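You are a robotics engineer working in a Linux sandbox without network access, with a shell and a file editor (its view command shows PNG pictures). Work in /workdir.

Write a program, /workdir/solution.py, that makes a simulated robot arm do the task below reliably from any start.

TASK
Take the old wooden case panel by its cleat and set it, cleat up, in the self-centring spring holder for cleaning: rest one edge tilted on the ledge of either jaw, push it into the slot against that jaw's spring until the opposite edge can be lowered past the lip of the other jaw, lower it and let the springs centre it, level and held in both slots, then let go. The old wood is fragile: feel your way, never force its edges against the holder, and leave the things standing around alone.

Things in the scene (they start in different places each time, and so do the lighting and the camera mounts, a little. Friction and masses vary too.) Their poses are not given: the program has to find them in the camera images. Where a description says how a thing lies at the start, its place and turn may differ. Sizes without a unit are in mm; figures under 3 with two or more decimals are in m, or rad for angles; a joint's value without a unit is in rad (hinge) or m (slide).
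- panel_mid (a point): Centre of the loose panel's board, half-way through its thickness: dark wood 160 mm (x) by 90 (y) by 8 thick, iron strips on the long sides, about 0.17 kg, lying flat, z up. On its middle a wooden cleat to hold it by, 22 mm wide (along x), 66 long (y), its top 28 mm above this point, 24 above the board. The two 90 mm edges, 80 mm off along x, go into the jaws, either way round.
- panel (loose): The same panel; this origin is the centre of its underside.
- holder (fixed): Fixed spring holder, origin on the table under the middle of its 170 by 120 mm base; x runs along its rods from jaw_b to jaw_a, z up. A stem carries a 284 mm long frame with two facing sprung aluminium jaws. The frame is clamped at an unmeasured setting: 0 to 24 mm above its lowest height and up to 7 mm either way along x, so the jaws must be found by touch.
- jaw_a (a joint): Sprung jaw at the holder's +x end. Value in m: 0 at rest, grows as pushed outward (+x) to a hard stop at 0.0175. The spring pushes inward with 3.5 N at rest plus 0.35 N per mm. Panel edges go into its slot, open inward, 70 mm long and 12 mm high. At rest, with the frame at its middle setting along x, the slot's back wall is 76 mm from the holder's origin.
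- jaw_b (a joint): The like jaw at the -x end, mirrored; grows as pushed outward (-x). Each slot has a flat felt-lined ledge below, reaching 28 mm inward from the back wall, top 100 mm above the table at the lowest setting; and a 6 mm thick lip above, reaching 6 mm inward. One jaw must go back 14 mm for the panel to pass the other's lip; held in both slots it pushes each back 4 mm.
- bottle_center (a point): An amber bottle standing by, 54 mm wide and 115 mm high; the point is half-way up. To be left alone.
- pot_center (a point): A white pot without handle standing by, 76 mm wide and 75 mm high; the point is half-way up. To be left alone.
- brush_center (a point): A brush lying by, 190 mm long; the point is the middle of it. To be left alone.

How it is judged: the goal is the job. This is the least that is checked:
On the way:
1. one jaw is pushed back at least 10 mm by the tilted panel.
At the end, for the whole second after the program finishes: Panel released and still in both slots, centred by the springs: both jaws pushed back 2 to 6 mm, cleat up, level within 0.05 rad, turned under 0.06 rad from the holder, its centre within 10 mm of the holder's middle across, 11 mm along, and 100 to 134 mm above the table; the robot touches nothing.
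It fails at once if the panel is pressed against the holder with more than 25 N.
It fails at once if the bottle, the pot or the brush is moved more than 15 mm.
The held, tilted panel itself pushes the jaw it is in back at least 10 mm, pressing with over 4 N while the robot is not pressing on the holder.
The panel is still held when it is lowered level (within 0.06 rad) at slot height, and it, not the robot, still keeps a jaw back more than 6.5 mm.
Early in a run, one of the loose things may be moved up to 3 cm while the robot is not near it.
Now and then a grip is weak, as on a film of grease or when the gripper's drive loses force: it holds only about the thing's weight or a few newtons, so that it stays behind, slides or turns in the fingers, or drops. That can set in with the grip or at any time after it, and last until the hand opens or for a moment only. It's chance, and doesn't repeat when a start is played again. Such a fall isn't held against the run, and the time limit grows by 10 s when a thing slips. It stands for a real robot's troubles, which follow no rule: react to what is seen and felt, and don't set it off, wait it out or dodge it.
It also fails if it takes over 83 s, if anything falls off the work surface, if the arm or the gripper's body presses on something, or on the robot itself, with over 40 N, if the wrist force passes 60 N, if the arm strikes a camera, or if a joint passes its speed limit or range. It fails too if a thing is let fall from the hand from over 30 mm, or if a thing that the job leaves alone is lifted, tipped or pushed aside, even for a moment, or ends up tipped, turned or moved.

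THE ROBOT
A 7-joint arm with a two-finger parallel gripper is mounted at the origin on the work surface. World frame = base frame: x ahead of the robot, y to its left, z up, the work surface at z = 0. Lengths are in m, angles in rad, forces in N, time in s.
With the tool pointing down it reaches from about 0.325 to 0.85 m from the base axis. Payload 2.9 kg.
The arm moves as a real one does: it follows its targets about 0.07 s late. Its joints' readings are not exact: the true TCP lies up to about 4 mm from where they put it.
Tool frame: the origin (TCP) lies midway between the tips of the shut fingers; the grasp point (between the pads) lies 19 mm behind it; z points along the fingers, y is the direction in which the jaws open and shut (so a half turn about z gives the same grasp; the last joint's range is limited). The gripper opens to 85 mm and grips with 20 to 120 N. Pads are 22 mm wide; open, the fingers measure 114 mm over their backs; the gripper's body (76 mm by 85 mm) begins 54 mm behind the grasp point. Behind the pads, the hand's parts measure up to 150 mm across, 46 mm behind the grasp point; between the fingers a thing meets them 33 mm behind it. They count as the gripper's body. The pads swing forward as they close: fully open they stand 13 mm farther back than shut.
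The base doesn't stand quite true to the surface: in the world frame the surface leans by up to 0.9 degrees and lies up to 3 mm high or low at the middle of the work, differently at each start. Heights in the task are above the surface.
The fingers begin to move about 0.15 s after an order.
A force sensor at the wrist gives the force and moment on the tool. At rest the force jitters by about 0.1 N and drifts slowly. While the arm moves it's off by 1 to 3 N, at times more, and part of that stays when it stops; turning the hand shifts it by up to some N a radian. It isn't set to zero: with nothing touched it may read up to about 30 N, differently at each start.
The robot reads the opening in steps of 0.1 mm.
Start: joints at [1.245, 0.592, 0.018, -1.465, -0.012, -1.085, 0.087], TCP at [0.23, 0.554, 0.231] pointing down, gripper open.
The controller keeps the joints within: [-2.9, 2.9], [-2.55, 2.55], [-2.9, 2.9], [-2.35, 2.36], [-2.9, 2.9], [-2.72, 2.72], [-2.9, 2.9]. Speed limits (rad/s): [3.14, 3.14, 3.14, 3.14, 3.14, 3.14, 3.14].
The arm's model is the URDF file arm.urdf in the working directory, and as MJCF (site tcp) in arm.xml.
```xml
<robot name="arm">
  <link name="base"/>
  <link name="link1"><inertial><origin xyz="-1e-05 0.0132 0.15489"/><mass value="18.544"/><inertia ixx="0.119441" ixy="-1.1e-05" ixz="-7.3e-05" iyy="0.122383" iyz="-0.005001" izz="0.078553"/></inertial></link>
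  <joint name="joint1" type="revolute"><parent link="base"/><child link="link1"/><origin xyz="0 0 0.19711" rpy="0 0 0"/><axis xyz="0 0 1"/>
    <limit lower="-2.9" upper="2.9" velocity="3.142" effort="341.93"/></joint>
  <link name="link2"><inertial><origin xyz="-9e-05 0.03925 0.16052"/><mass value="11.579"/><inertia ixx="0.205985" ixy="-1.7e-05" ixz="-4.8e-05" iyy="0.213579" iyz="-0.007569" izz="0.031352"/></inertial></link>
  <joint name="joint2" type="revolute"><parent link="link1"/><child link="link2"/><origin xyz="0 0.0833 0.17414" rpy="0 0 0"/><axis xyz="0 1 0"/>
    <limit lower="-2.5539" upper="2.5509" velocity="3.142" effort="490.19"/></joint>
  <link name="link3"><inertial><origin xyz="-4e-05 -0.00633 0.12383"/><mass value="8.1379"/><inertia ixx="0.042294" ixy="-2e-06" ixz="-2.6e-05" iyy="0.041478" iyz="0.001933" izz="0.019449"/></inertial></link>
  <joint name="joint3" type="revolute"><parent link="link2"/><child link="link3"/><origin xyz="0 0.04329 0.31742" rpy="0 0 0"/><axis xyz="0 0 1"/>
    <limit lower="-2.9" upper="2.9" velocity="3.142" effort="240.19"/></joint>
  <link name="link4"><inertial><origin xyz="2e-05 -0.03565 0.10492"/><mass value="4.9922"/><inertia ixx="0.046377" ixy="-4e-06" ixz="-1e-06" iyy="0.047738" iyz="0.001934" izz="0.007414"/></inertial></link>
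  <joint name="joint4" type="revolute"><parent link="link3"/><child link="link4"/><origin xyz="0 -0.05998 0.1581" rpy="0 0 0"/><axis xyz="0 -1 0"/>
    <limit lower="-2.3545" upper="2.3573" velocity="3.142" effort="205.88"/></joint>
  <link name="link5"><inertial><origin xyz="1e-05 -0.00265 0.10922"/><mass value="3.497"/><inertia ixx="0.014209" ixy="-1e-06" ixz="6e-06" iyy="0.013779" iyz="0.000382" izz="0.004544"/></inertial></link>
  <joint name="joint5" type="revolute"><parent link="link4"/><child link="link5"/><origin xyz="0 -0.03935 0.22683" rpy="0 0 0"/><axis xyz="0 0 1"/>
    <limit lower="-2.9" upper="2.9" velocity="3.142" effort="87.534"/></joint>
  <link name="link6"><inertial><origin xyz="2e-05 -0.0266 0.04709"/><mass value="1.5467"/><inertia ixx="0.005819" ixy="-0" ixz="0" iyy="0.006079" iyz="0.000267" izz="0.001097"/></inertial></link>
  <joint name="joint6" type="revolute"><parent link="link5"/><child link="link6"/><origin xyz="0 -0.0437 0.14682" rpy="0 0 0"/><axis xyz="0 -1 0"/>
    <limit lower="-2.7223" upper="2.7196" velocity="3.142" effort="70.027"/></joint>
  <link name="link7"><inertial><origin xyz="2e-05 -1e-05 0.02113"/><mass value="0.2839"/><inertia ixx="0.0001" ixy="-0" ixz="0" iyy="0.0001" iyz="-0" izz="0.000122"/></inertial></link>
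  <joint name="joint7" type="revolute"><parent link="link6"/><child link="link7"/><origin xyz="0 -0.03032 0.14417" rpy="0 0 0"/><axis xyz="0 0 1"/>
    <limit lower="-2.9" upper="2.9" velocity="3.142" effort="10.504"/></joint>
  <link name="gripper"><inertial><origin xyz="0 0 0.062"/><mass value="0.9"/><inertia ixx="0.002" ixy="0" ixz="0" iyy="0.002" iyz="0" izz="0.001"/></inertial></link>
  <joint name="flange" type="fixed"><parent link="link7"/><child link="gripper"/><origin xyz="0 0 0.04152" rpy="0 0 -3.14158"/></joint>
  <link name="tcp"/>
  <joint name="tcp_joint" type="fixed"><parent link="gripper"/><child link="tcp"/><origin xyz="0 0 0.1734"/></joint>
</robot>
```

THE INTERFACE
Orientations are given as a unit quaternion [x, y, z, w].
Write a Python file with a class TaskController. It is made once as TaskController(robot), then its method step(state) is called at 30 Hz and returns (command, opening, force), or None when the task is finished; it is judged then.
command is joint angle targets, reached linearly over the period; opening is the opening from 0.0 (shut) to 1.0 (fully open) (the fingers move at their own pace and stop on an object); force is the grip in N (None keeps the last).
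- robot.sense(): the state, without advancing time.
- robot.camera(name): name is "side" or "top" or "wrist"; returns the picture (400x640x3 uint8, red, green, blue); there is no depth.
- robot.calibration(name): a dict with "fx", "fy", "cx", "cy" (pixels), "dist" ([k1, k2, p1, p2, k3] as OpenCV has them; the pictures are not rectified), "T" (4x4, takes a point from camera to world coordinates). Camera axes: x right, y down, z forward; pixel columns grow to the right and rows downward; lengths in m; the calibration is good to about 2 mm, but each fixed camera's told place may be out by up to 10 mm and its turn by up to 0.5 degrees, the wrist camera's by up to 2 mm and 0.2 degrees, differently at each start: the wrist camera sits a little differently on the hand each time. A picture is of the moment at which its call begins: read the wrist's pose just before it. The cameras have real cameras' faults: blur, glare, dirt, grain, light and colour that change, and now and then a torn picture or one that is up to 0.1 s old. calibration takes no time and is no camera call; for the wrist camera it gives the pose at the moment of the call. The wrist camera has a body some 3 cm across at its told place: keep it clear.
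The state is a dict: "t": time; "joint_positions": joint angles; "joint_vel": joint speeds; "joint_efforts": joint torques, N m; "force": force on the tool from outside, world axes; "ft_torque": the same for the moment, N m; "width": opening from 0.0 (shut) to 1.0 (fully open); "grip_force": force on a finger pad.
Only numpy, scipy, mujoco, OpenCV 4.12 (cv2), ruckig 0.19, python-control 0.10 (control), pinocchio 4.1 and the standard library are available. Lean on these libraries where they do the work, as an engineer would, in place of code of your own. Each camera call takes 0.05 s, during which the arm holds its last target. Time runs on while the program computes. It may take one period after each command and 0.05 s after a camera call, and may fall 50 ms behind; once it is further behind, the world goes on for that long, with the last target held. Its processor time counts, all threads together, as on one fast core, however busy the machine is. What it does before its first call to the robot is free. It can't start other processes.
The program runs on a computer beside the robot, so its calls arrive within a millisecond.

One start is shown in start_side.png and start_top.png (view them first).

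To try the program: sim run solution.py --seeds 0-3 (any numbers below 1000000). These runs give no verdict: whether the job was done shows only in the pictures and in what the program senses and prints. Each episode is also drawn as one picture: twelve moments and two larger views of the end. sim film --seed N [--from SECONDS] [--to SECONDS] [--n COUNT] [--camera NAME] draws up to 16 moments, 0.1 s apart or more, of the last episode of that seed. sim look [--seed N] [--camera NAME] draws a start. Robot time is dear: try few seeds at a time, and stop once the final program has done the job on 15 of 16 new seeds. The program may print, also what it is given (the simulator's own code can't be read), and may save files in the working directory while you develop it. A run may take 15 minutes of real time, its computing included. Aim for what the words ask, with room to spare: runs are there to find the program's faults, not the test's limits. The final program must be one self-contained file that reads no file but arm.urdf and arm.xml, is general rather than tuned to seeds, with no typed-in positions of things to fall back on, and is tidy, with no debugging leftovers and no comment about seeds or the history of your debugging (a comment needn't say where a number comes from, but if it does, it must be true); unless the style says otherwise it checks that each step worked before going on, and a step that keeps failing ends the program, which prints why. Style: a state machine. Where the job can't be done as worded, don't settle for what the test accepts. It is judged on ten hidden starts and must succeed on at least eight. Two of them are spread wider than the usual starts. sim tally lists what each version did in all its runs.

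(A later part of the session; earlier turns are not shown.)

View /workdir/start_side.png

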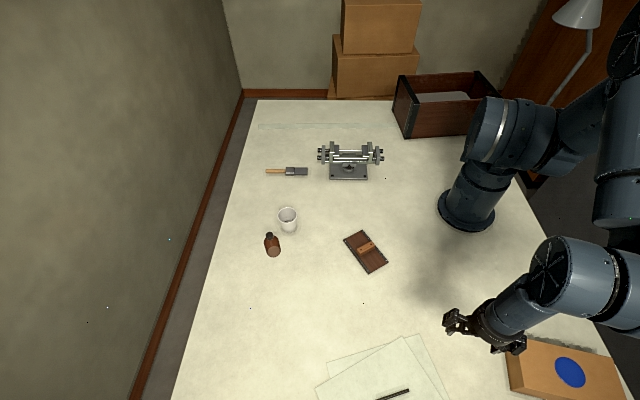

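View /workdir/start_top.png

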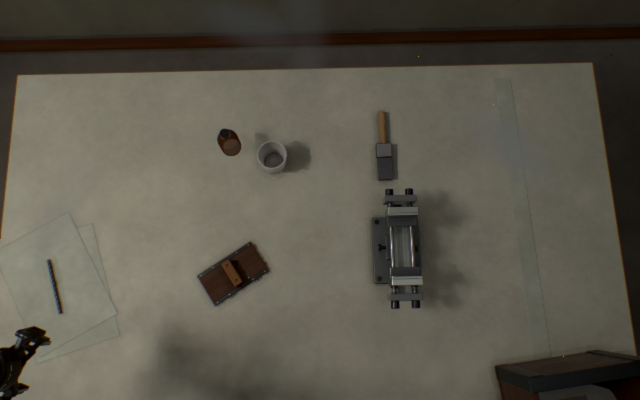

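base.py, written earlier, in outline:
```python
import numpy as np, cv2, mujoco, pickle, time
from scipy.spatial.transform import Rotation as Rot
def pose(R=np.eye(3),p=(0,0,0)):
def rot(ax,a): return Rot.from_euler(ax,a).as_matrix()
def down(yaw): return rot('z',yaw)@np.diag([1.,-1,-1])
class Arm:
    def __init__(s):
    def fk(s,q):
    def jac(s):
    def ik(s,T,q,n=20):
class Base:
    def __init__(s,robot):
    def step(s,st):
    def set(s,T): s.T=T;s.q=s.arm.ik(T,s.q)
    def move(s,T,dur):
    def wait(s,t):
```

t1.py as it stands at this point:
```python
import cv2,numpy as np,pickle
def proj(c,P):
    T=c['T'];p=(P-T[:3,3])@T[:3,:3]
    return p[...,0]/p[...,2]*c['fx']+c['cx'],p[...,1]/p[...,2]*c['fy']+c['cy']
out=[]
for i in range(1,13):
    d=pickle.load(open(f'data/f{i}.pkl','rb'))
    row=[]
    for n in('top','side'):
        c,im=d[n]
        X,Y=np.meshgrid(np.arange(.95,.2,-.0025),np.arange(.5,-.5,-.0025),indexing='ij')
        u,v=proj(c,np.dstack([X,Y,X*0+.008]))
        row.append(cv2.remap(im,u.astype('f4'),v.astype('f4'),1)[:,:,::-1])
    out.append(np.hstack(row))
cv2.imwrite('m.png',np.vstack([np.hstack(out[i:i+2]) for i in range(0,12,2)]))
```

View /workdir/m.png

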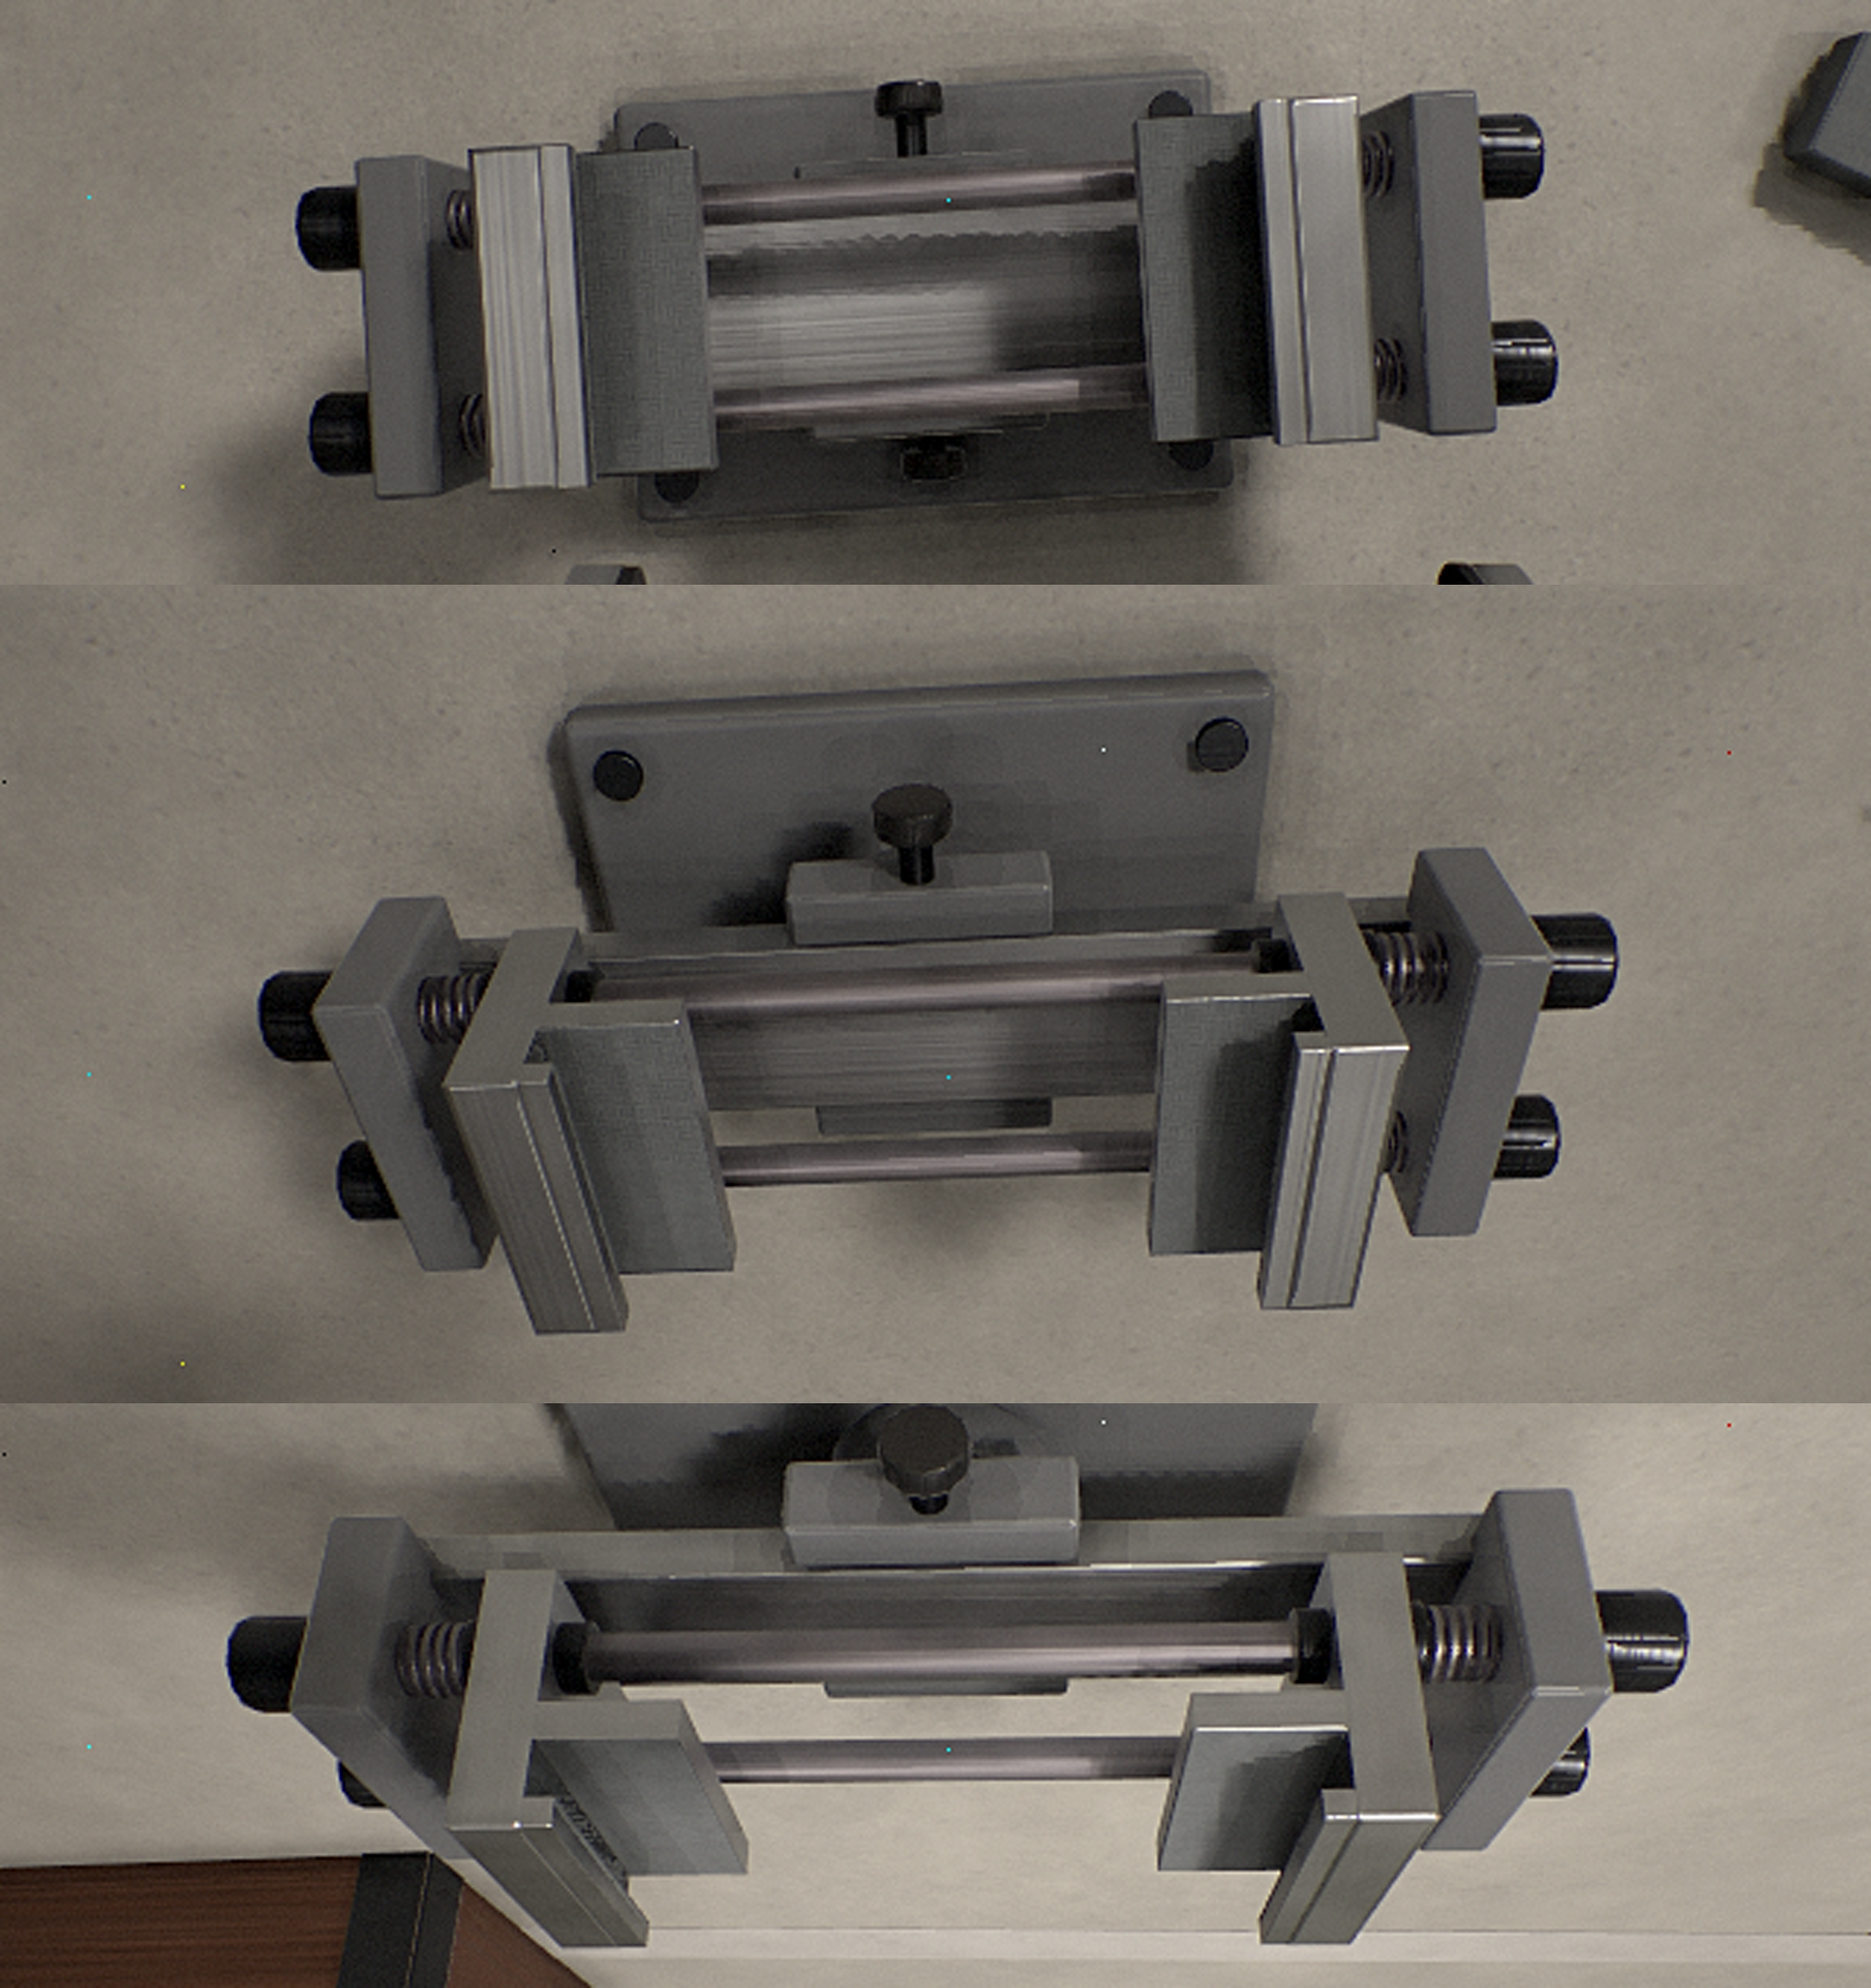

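```bash
cd /workdir; cat > t2.py <<'E'
from base import *
np.set_printoptions(precision=1,suppress=True)
pics=pickle.load(open('data/geo3.pkl','rb'))['pics']
P=dict(jLn=[(470,150),(447,1087),(450,1828)],jLf=[(490,489),(537,1333),(562,1946)],lipL=[(573,145),(549,1080),(552,1826)],
jRn=[(1358,96),(1408,1047),(1438,1815)],jRf=[(1378,439),(1354,1306),(1352,1943)],lipR=[(1257,100),(1297,1049),(1325,1816)],
ledL=[(697,149),(682,1022),(680,1738)],ledR=[(1135,120),(1166,999),(1196,1729)],eLo=[(356,159),(314,1011),(291,1708)],eLi=[(422,156),(384,1007),(364,1708)],
eRo=[(1476,91),(1553,958),(1611,1691)],eRi=[(1413,93),(1480,961),(1535,1692)],eRb=[None,(1485,848),(1573,1489)],jRb=[None,(1343,893),(1402,1553)],
knob=[(1543,154),(1617,958),(1688,1640)],knobtop=[(1520,114),(1590,913),(1650,1590)],ledRb=[None,(1164,977),(1192,1695)],base=[(1209,71),(1273,685),None],
rodc=[(920,186),(920,982),(920,1652)],rodf=[(930,392),(930,1160),(930,1760)],bart=[None,(1200,927),(1200,1562)],barb=[None,(1200,905),(1200,1518)],blk=[None,(1051,885),(1080,1520)],blkb=[None,(1048,851),(1077,1458)],blkl=[None,(787,897),(783,1525)])
X={}
for k,v in P.items():
    A=np.zeros((3,3));b=np.zeros(3);L=[]
    for p,i,o,r in zip(v,(5,6,7),(0,600,1440),(100,0,50)):
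        if p is None:continue
        c=pics[i][0];u=(p[0]*1.0262+.5)/3-.5;w=(p[1]*1.0262-o+.5)/3-.5+r
        n=cv2.undistortPoints(np.array([[[u,w]]]),np.array([[c['fx'],0,c['cx']],[0,c['fy'],c['cy']],[0,0,1]]),c['dist'])[0,0]
        d=c['T'][:3,:3]@np.r_[n,1];d/=np.linalg.norm(d);M=np.eye(3)-np.outer(d,d);A+=M;b+=M@c['T'][:3,3];L.append((M,c['T'][:3,3]))
    x=np.linalg.solve(A,b);X[k]=x,[np.linalg.norm(M@(x-o))*1e3 for M,o in L]
o=sum(X[k][0] for k in('jLn','jLf','jRn','jRf'))/4
ex=X['jRn'][0]+X['jRf'][0]-X['jLn'][0]-X['jLf'][0];ex/=np.linalg.norm(ex);ey=np.cross([0,0,1],ex);R=np.c_[ex,ey,np.cross(ex,ey)]
print(o*1e3,ex*1e3)
for k,(x,e) in X.items():print(k,(x-o)@R*1e3+[0,0,18],np.array(e))
E
python t2.py
```

```text
[ 390.4 -168.7  119.5] [997.9  63.2  11.3]
jLn [-89.   34.   17.8] [1.9 0.1 1.8]
jLf [-89.3 -34.   18.2] [1.5 0.2 1.6]
lipL [-69.2  34.1  17.4] [1.  0.4 1.3]
jRn [89.2 34.3 17.7] [1.8 0.6 2.2]
jRf [ 89.1 -34.3  18.3] [2.2 0.5 2.4]
lipR [69.2 34.7 17.7] [2.1 0.5 2.4]
ledL [-47.1  33.8  -0.3] [1.4 0.1 1.4]
ledR [47.6 34.5 -0.1] [2.4 0.4 2.6]
eLo [-122.5   36.7   -6.4] [1.8 0.2 1.6]
eLi [-108.1   36.6   -6.4] [1.7 0.2 1.5]
eRo [121.9  36.9  -5.1] [1.9 0.6 2.2]
eRi [108.2  37.2  -4.9] [1.9 0.8 2.4]
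eRb [123.8  35.8 -50. ] [1.6 1.6]
jRb [ 90.7  33.4 -37.9] [1.4 1.4]
knob [144.1  24.  -23.1] [2.3 0.6 2.7]
knobtop [137.8  32.9 -27.6] [1.2 1.  1.1]
ledRb [48.8 34.8 -7. ] [1.1 1.1]
base [ 80.5  57.9 -89.7] [0.7 0.7]
rodc [ -1.5  25.2 -23.2] [0.3 0.3 0.2]
rodf [ -2.3 -22.6 -22.2] [0.3 0.7 0.5]
bart [ 57.9  22.9 -43.9] [2.7 2.7]
barb [ 59.2  21.5 -55.6] [3.1 3.1]
blk [ 29.2  33.  -47.8] [1.4 1.4]
blkb [ 29.2  33.2 -62.8] [1.2 1.2]
blkl [-29.9  32.6 -48.8] [0.9 0.9]
```

```bash
cd /workdir; cat > vis.py <<'E'
import itertools
import cv2
import mujoco
import numpy as np
from scipy.spatial.transform import Rotation

cv2.setNumThreads(1)
MM = 1e-3


def pose(R=np.eye(3), p=(0.0, 0.0, 0.0)):
    T = np.eye(4)
    T[:3, :3], T[:3, 3] = R, p
    return T


def rot(axis, angle):
    return Rotation.from_euler(axis, angle).as_matrix()


def rotvec(R):
    return Rotation.from_matrix(R).as_rotvec()


def apply(T, points):
    return points @ T[:3, :3].T + T[:3, 3]


def yaw_of(T):
    return np.arctan2(T[1, 0], T[0, 0])


inv = np.linalg.inv


# ---------------------------------------------------------------- vision

class Shape:
    """Boxes and rods along x (sizes in mm), sampled along their edges."""

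    def __init__(self, boxes, rods=(), spacing=3.0):
        points, dirs, radii, solids = [], [], [], []

        def line(a, b, radius=0.0):
            length = np.linalg.norm(b - a)
            n = int(length / spacing)
            for u in (np.arange(n) + 0.5) / max(n, 1):
                points.append(a + u * (b - a))
                dirs.append((b - a) / length)
                radii.append(radius)

        for box in boxes:
            box = np.sort(np.array(box, float), axis=1)
            solids.append(box)
            corners = [np.array(c) for c in itertools.product(*box)]
            for a, b in itertools.combinations(corners, 2):
                if np.count_nonzero(a != b) == 1:
                    line(a, b)
        for xs, y, z, r in rods:
            solids.append(np.array([sorted(xs), (y - 0.7 * r, y + 0.7 * r), (z - 0.7 * r, z + 0.7 * r)]))
            for side in (-r, r):
                line(np.array([xs[0], y, z], float), np.array([xs[1], y, z], float), side)
        self.points, self.dirs, self.radii = np.array(points) * MM, np.array(dirs), np.array(radii) * MM
        solids = np.array(solids) * MM
        self.lo, self.hi = solids[:, :, 0] + 0.2 * MM, solids[:, :, 1] - 0.2 * MM

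    def edges(self, T, eye):
        """World points and directions of the edges seen from `eye` with the shape at T."""
        eye = apply(inv(T), eye)
        side = np.cross(self.dirs, eye - self.points)
        points = self.points + side * (self.radii / (np.linalg.norm(side, axis=1) + 1e-9))[:, None]
        step = 1.0 / (eye - points + 1e-9)[:, None]
        a, b = (self.lo - points[:, None]) * step, (self.hi - points[:, None]) * step
        hidden = (np.maximum(np.minimum(a, b).max(2), 0.0) < np.maximum(a, b).min(2)).any(1)
        return apply(T, points[~hidden]), self.dirs[~hidden] @ T[:3, :3].T


# Panel: origin at the centre of its underside.
PANEL = Shape([((-80, 80), (-45, 45), (0, 8)), ((-11, 11), (-33, 33), (8, 32))])
# Holder's frame: origin midway between the jaws at rest, level with the ledges.
FRAME = Shape(
    [((s * x0, s * x1), (-y, y), z) for s in (-1, 1) for x0, x1, y, z in (
        (76, 90, 35, (-37, 18)), (70, 76, 35, (12, 18)), (48, 76, 35, (-7, 0)), (108, 122, 38, (-50, -5)))],
    [((s * 122, s * 142), y, -23, 9) for s in (-1, 1) for y in (-24, 24)]
    + [((-70, 70), y, -23, 5) for y in (-24, 24)])


class View:
    """A picture with its calibration; `clear` masks out what the hand covers."""

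    def __init__(self, calibration, image, clear=None):
        self.T = np.array(calibration["T"])
        self.eye = self.T[:3, 3]
        self.focal = np.array([calibration["fx"], calibration["fy"]])
        self.centre = np.array([calibration["cx"], calibration["cy"]])
        K = np.array([[self.focal[0], 0, self.centre[0]], [0, self.focal[1], self.centre[1]], [0, 0, 1]])
        image = cv2.undistort(image, K, np.array(calibration["dist"], float))
        self.image = np.log(cv2.GaussianBlur(image.astype(np.float32), (0, 0), 0.8) + 12.0)
        self.clear = np.ones(image.shape[:2], np.float32) if clear is None else clear.astype(np.float32)
        self.clear[:5] = self.clear[-5:] = self.clear[:, :7] = self.clear[:, -7:] = 0.0

    def project(self, points):
        p = (points - self.eye) @ self.T[:3, :3]
        return p[..., :2] / np.maximum(p[..., 2:], 1e-3) * self.focal + self.centre

    def sample(self, image, uv, border=cv2.BORDER_REPLICATE):
        return cv2.remap(image, uv.astype(np.float32), None, cv2.INTER_LINEAR, borderMode=border)

    def unmasked(self, uv):
        return self.sample(self.clear, uv, cv2.BORDER_CONSTANT) > 0.99

    def edge_field(self, centre, z, half, cell):
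        """Edge directions (doubled angles, near unit length) on a square of the plane at height z."""
        grid = np.arange(-half, half + 1) * cell
        X, Y = np.meshgrid(centre[0] + grid, centre[1] + grid)
        uv = self.project(np.dstack([X, Y, np.full_like(X, z)]))
        flat = self.sample(self.image, uv)
        gx, gy = cv2.Sobel(flat, -1, 1, 0, scale=0.125), cv2.Sobel(flat, -1, 0, 1, scale=0.125)
        xx, yy, xy = (gx * gx).sum(2), (gy * gy).sum(2), (gx * gy).sum(2)
        norm = self.unmasked(uv) / (xx + yy + 0.004)
        return cv2.GaussianBlur(np.dstack([(xx - yy) * norm, 2 * xy * norm]).astype(np.float32), (0, 0), 0.7)


def sweep(shape, view, centre, reach, heights, turns, cell):
    """Match the shape's edges within `reach` of `centre`; (score, pose) pairs, best first."""
    size = int(np.linalg.norm(shape.points, axis=1).max() * 1.15 / cell) + 2
    shifts = int(reach / cell)
    found = []
    for z in heights:
        field = view.edge_field(centre, z, size + shifts, cell)
        for R in turns:
            T = pose(R, (centre[0], centre[1], z))
            points, dirs = shape.edges(T, view.eye)
            ends = np.stack([points, points + MM * dirs]) - view.eye
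            ends = (view.eye + ends * (z - view.eye[2]) / ends[..., 2:])[..., :2]
            along = (ends[1] - ends[0]) / MM
            weight = np.minimum(np.linalg.norm(along, axis=1), 1.0)
            angle = 2 * np.arctan2(along[:, 1], along[:, 0])
            col, row = np.clip(np.rint((ends[0] - centre[:2]) / cell).astype(int) + size, 0, 2 * size).T
            template = np.zeros((2 * size + 1, 2 * size + 1, 2), np.float32)
            np.add.at(template, (row, col), -np.c_[np.cos(angle), np.sin(angle)] * (weight / weight.sum())[:, None])
            _, score, _, at = cv2.minMaxLoc(cv2.matchTemplate(field, template, cv2.TM_CCORR))
            T[:2, 3] += (np.array(at) - shifts) * cell
            found.append((score, T))
    return sorted(found, key=lambda f: -f[0])


def fit(shape, views, T, spread, ranges=(8, 5, 3, 3, 2)):
    """Pull the shape's edges onto those in the views.

    `spread` is the prior's standard deviation (m, rad). Returns the pose and the share of edges matched.
    """
    start, T = T, T.copy()
    prior = 1.0 / np.repeat(spread, 3) ** 2
    for reach in ranges:
        rows, gaps, weights = [], [], []
        offsets = np.arange(-reach - 1.5, reach + 1.6, 0.5)
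        for view in views:
            points, dirs = shape.edges(T, view.eye)
            uv = view.project(points)
            along = view.project(points + MM * dirs) - uv
            along /= np.linalg.norm(along, axis=1, keepdims=True) + 1e-9
            normal = along[:, ::-1] * (1, -1)
            scan = uv[:, None] + offsets[:, None] * normal[:, None]
            profile = sum(view.sample(view.image, scan + k * along[:, None]) for k in (-2, 0, 2)) / 3
            slope = np.linalg.norm(profile[:, 2:] - profile[:, :-2], axis=2)
            left, mid, right = slope[:, :-2], slope[:, 1:-1], slope[:, 2:]
            merit = np.sqrt(mid) * ((mid >= left) & (mid > right)) * np.exp(-0.5 * (offsets[2:-2] / reach) ** 2)
            i, k = np.arange(len(uv)), merit.argmax(1)
            bend = np.minimum(left - 2 * mid + right, -1e-6)[i, k]
            gap = offsets[2:-2][k] + np.clip(0.25 * (left - right)[i, k] / bend, -0.25, 0.25)
            strength = (merit[i, k] > 0) * np.clip(mid[i, k] / 0.06, 0, 1) ** 2
            push = np.stack([((view.project(points + 1e-5 * e) - uv) * normal).sum(1) / 1e-5 for e in np.eye(3)], 1)
            keep = view.unmasked(scan).all(1)
            rows.append(np.c_[push, np.cross(points - T[:3, 3], push)][keep])
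            gaps.append(gap[keep])
            weights.append(strength[keep])
        J, gap, weight = np.vstack(rows), np.concatenate(gaps), np.concatenate(weights)
        if len(gap) < 20:
            return start, 0.0
        drift = np.r_[T[:3, 3] - start[:3, 3], rotvec(T[:3, :3] @ start[:3, :3].T)]
        step = np.zeros(6)
        for _ in range(6):
            w = 0.1 * weight / (1 + ((gap - J @ step) / (0.35 * reach)) ** 2)
            step = np.linalg.solve(J.T @ (w[:, None] * J) + np.diag(prior), J.T @ (w * gap) - prior * drift)
        T = pose(Rotation.from_rotvec(step[3:]).as_matrix() @ T[:3, :3], T[:3, 3] + step[:3])
    return T, float(np.mean(weight * (np.abs(gap - J @ step) < 1.2)))
E
cat > t3.py <<'E'
from vis import *
import pickle,time
np.set_printoptions(precision=3,suppress=True)
def draw(im,view,shape,T,k=1,col=(0,255,0)):
    for u in view.project(shape.edges(T,view.eye)[0]): cv2.circle(im,tuple(np.rint((u+.5)*k-.5).astype(int).tolist()),0 if k==1 else 1,col,-1)
if __name__=='__main__':
  out=[]
  for i in range(1,13):
    d=pickle.load(open(f'data/f{i}.pkl','rb'));v=View(*d['top']);im=d['top'][1][:,:,::-1].copy()
    turns=[rot('z',a) for a in np.radians(np.arange(-90,90,5))]
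    t=time.time()
    for sh,z in((FRAME,.112),(PANEL,0.)):
        f=sweep(sh,v,np.array([.55,0]),.45,[z],turns,.003)
        o=[s for s,T in f if np.linalg.norm(T[:2,3]-f[0][1][:2,3])>.03]
        print(i,round(f[0][0],2),round(o[0],2) if o else None,f[0][1][:3,3],round(yaw_of(f[0][1]),2),end=' | ');draw(im,v,sh,f[0][1],1,(0,255,0) if z else (0,0,255))
    print(time.time()-t);out.append(im)
  cv2.imwrite('m.png',np.vstack([np.hstack(out[i:i+3]) for i in range(0,12,3)]))
E
python t3.py
```

View /workdir/m.png

```text
1 0.36 0.25 [ 0.421 -0.081  0.112] 0.35 | 1 0.82 0.42 [0.577 0.273 0.   ] -1.48 | 0.6643831729888916
2 0.43 0.23 [0.61  0.222 0.112] -0.26 | 2 0.84 0.38 [ 0.652 -0.183  0.   ] 0.79 | 0.6593732833862305
3 0.42 0.22 [ 0.391 -0.171  0.112] 0.09 | 3 0.79 0.35 [0.508 0.162 0.   ] 1.4 | 0.6545417308807373
4 0.38 0.21 [0.529 0.135 0.112] -0.35 | 4 0.82 0.36 [ 0.529 -0.213  0.   ] -0.61 | 0.6578977108001709
5 0.42 0.26 [ 0.481 -0.234  0.112] -0.09 | 5 0.76 0.38 [0.496 0.33  0.   ] -1.05 | 0.676356315612793
6 0.4 0.19 [ 0.448 -0.192  0.112] -0.26 | 6 0.79 0.39 [0.463 0.291 0.   ] -0.17 | 0.670860767364502
7 0.48 0.28 [ 0.517 -0.165  0.112] -0.17 | 7 0.72 0.45 [0.529 0.339 0.   ] 1.31 | 0.6814682483673096
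8 0.46 0.23 [0.493 0.276 0.112] 0.17 | 8 0.81 0.39 [ 0.481 -0.222  0.   ] -0.96 | 0.6807248592376709
9 0.43 0.23 [ 0.664 -0.249  0.112] 0.17 | 9 0.77 0.33 [0.679 0.234 0.   ] 0.79 | 0.6526992321014404
10 0.44 0.23 [0.535 0.213 0.112] -0.26 | 10 0.82 0.38 [ 0.484 -0.288  0.   ] 0.87 | 0.646538257598877
11 0.44 0.23 [0.571 0.108 0.112] -0.35 | 11 0.72 0.37 [ 0.505 -0.225  0.   ] 1.4 | 0.6474697589874268
12 0.47 0.2 [ 0.454 -0.153  0.112] -0.17 | 12 0.82 0.43 [0.541 0.342 0.   ] -0.87 | 0.6508097648620605
```

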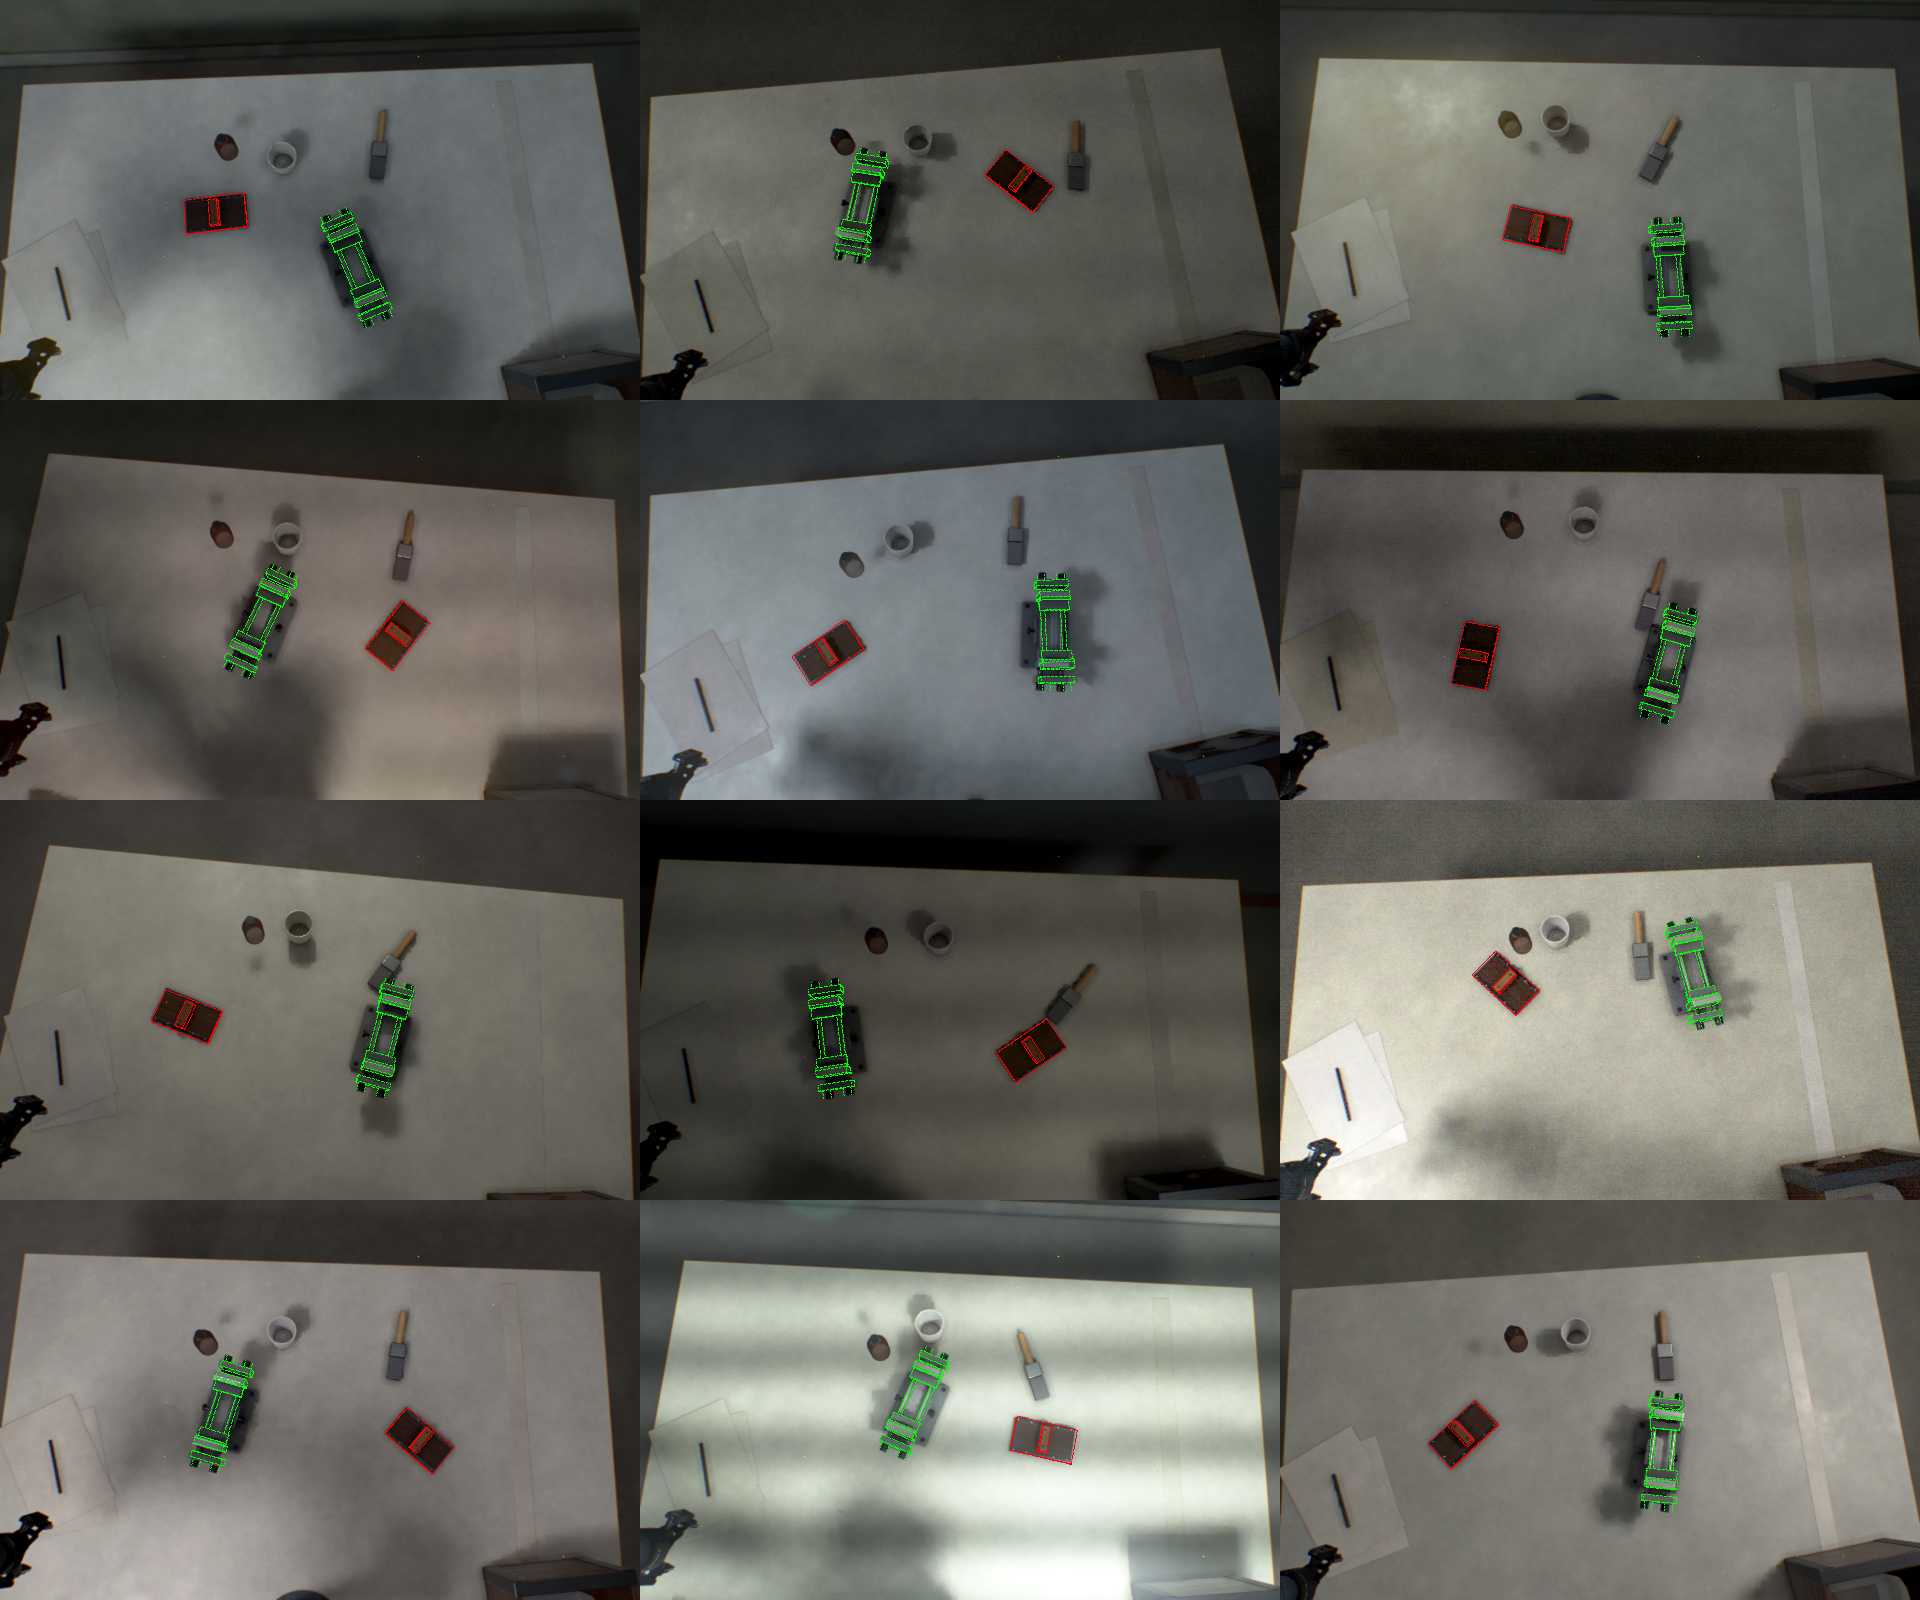

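```bash
cd /workdir; cat > t4.py <<'E'
from t3 import *
pics=pickle.load(open('data/geo3.pkl','rb'))['pics']
clear=np.ones((400,640));clear[285:]=0
out=[]
for i,(c,im,_,_) in enumerate(pics[:11]):
    v=View(c,im,clear);t=time.time()
    if i<4: sh=PANEL;f=sweep(sh,v,np.array([.52,.15]),.05,[0],[rot('z',1.4+a) for a in np.radians(np.arange(-20,21,2.5))],.002)
    else: sh=FRAME;f=sweep(sh,v,np.array([.4,-.16]),.035,np.arange(.096,.131,.006),[rot('z',.09+a) for a in np.radians(np.arange(-7.5,8,2.5))],.002)
    t1=time.time();T,q=fit(sh,[v],f[0][1],(.01,.03))
    print(i,round(f[0][0],2),f[0][1][:3,3]*1e3,T[:3,3]*1e3,np.degrees(Rotation.from_matrix(T[:3,:3]).as_euler('xyz')),round(q,2),round(t1-t,2),round(time.time()-t1,2))
    im=cv2.resize(im[:300,:,::-1],None,fx=1.5,fy=1.5);draw(im,v,sh,T,1.5);out.append(im)
cv2.imwrite('m.png',np.vstack([np.hstack([out[a],out[b]]) for a,b in((1,3),(4,5),(6,8),(9,10))]))
E
python t4.py
```

View /workdir/m.png

```text
0 0.83 [506. 166.   0.] [505.869 165.202  -0.852] [-0.306  0.611 77.919] 0.8 0.04 0.01
1 0.82 [528. 158.   0.] [527.286 157.802  -0.697] [-0.271  0.291 77.789] 0.89 0.04 0.01
2 0.74 [526. 158.   0.] [527.587 157.562   1.041] [-0.774 -0.155 77.65 ] 0.92 0.04 0.01
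3 0.68 [528. 160.   0.] [526.213 159.35   -0.614] [-0.854 -0.311 77.981] 0.94 0.04 0.01
4 0.51 [ 388. -170.  102.] [ 388.267 -169.808  100.772] [ 0.156 -0.716  3.471] 0.79 0.24 0.03
5 0.53 [ 388. -168.   96.] [ 388.218 -168.635   99.275] [-0.165 -1.409  3.545] 0.77 0.24 0.02
6 0.49 [ 390. -168.  102.] [ 390.458 -169.522  100.76 ] [ 0.032 -0.632  3.368] 0.83 0.25 0.03
7 0.5 [ 394. -166.  102.] [ 392.49  -168.242  101.354] [-0.206 -0.867  3.588] 0.79 0.25 0.03
8 0.48 [ 392. -170.  102.] [ 390.121 -170.124  101.17 ] [-0.113 -0.96   3.57 ] 0.8 0.25 0.02
9 0.53 [ 390. -168.   96.] [ 388.512 -168.27    98.886] [ 0.249 -0.44   3.436] 0.83 0.25 0.03
10 0.49 [ 388. -168.   96.] [ 388.955 -168.568   98.956] [-0.448 -0.396  3.792] 0.78 0.25 0.03
```

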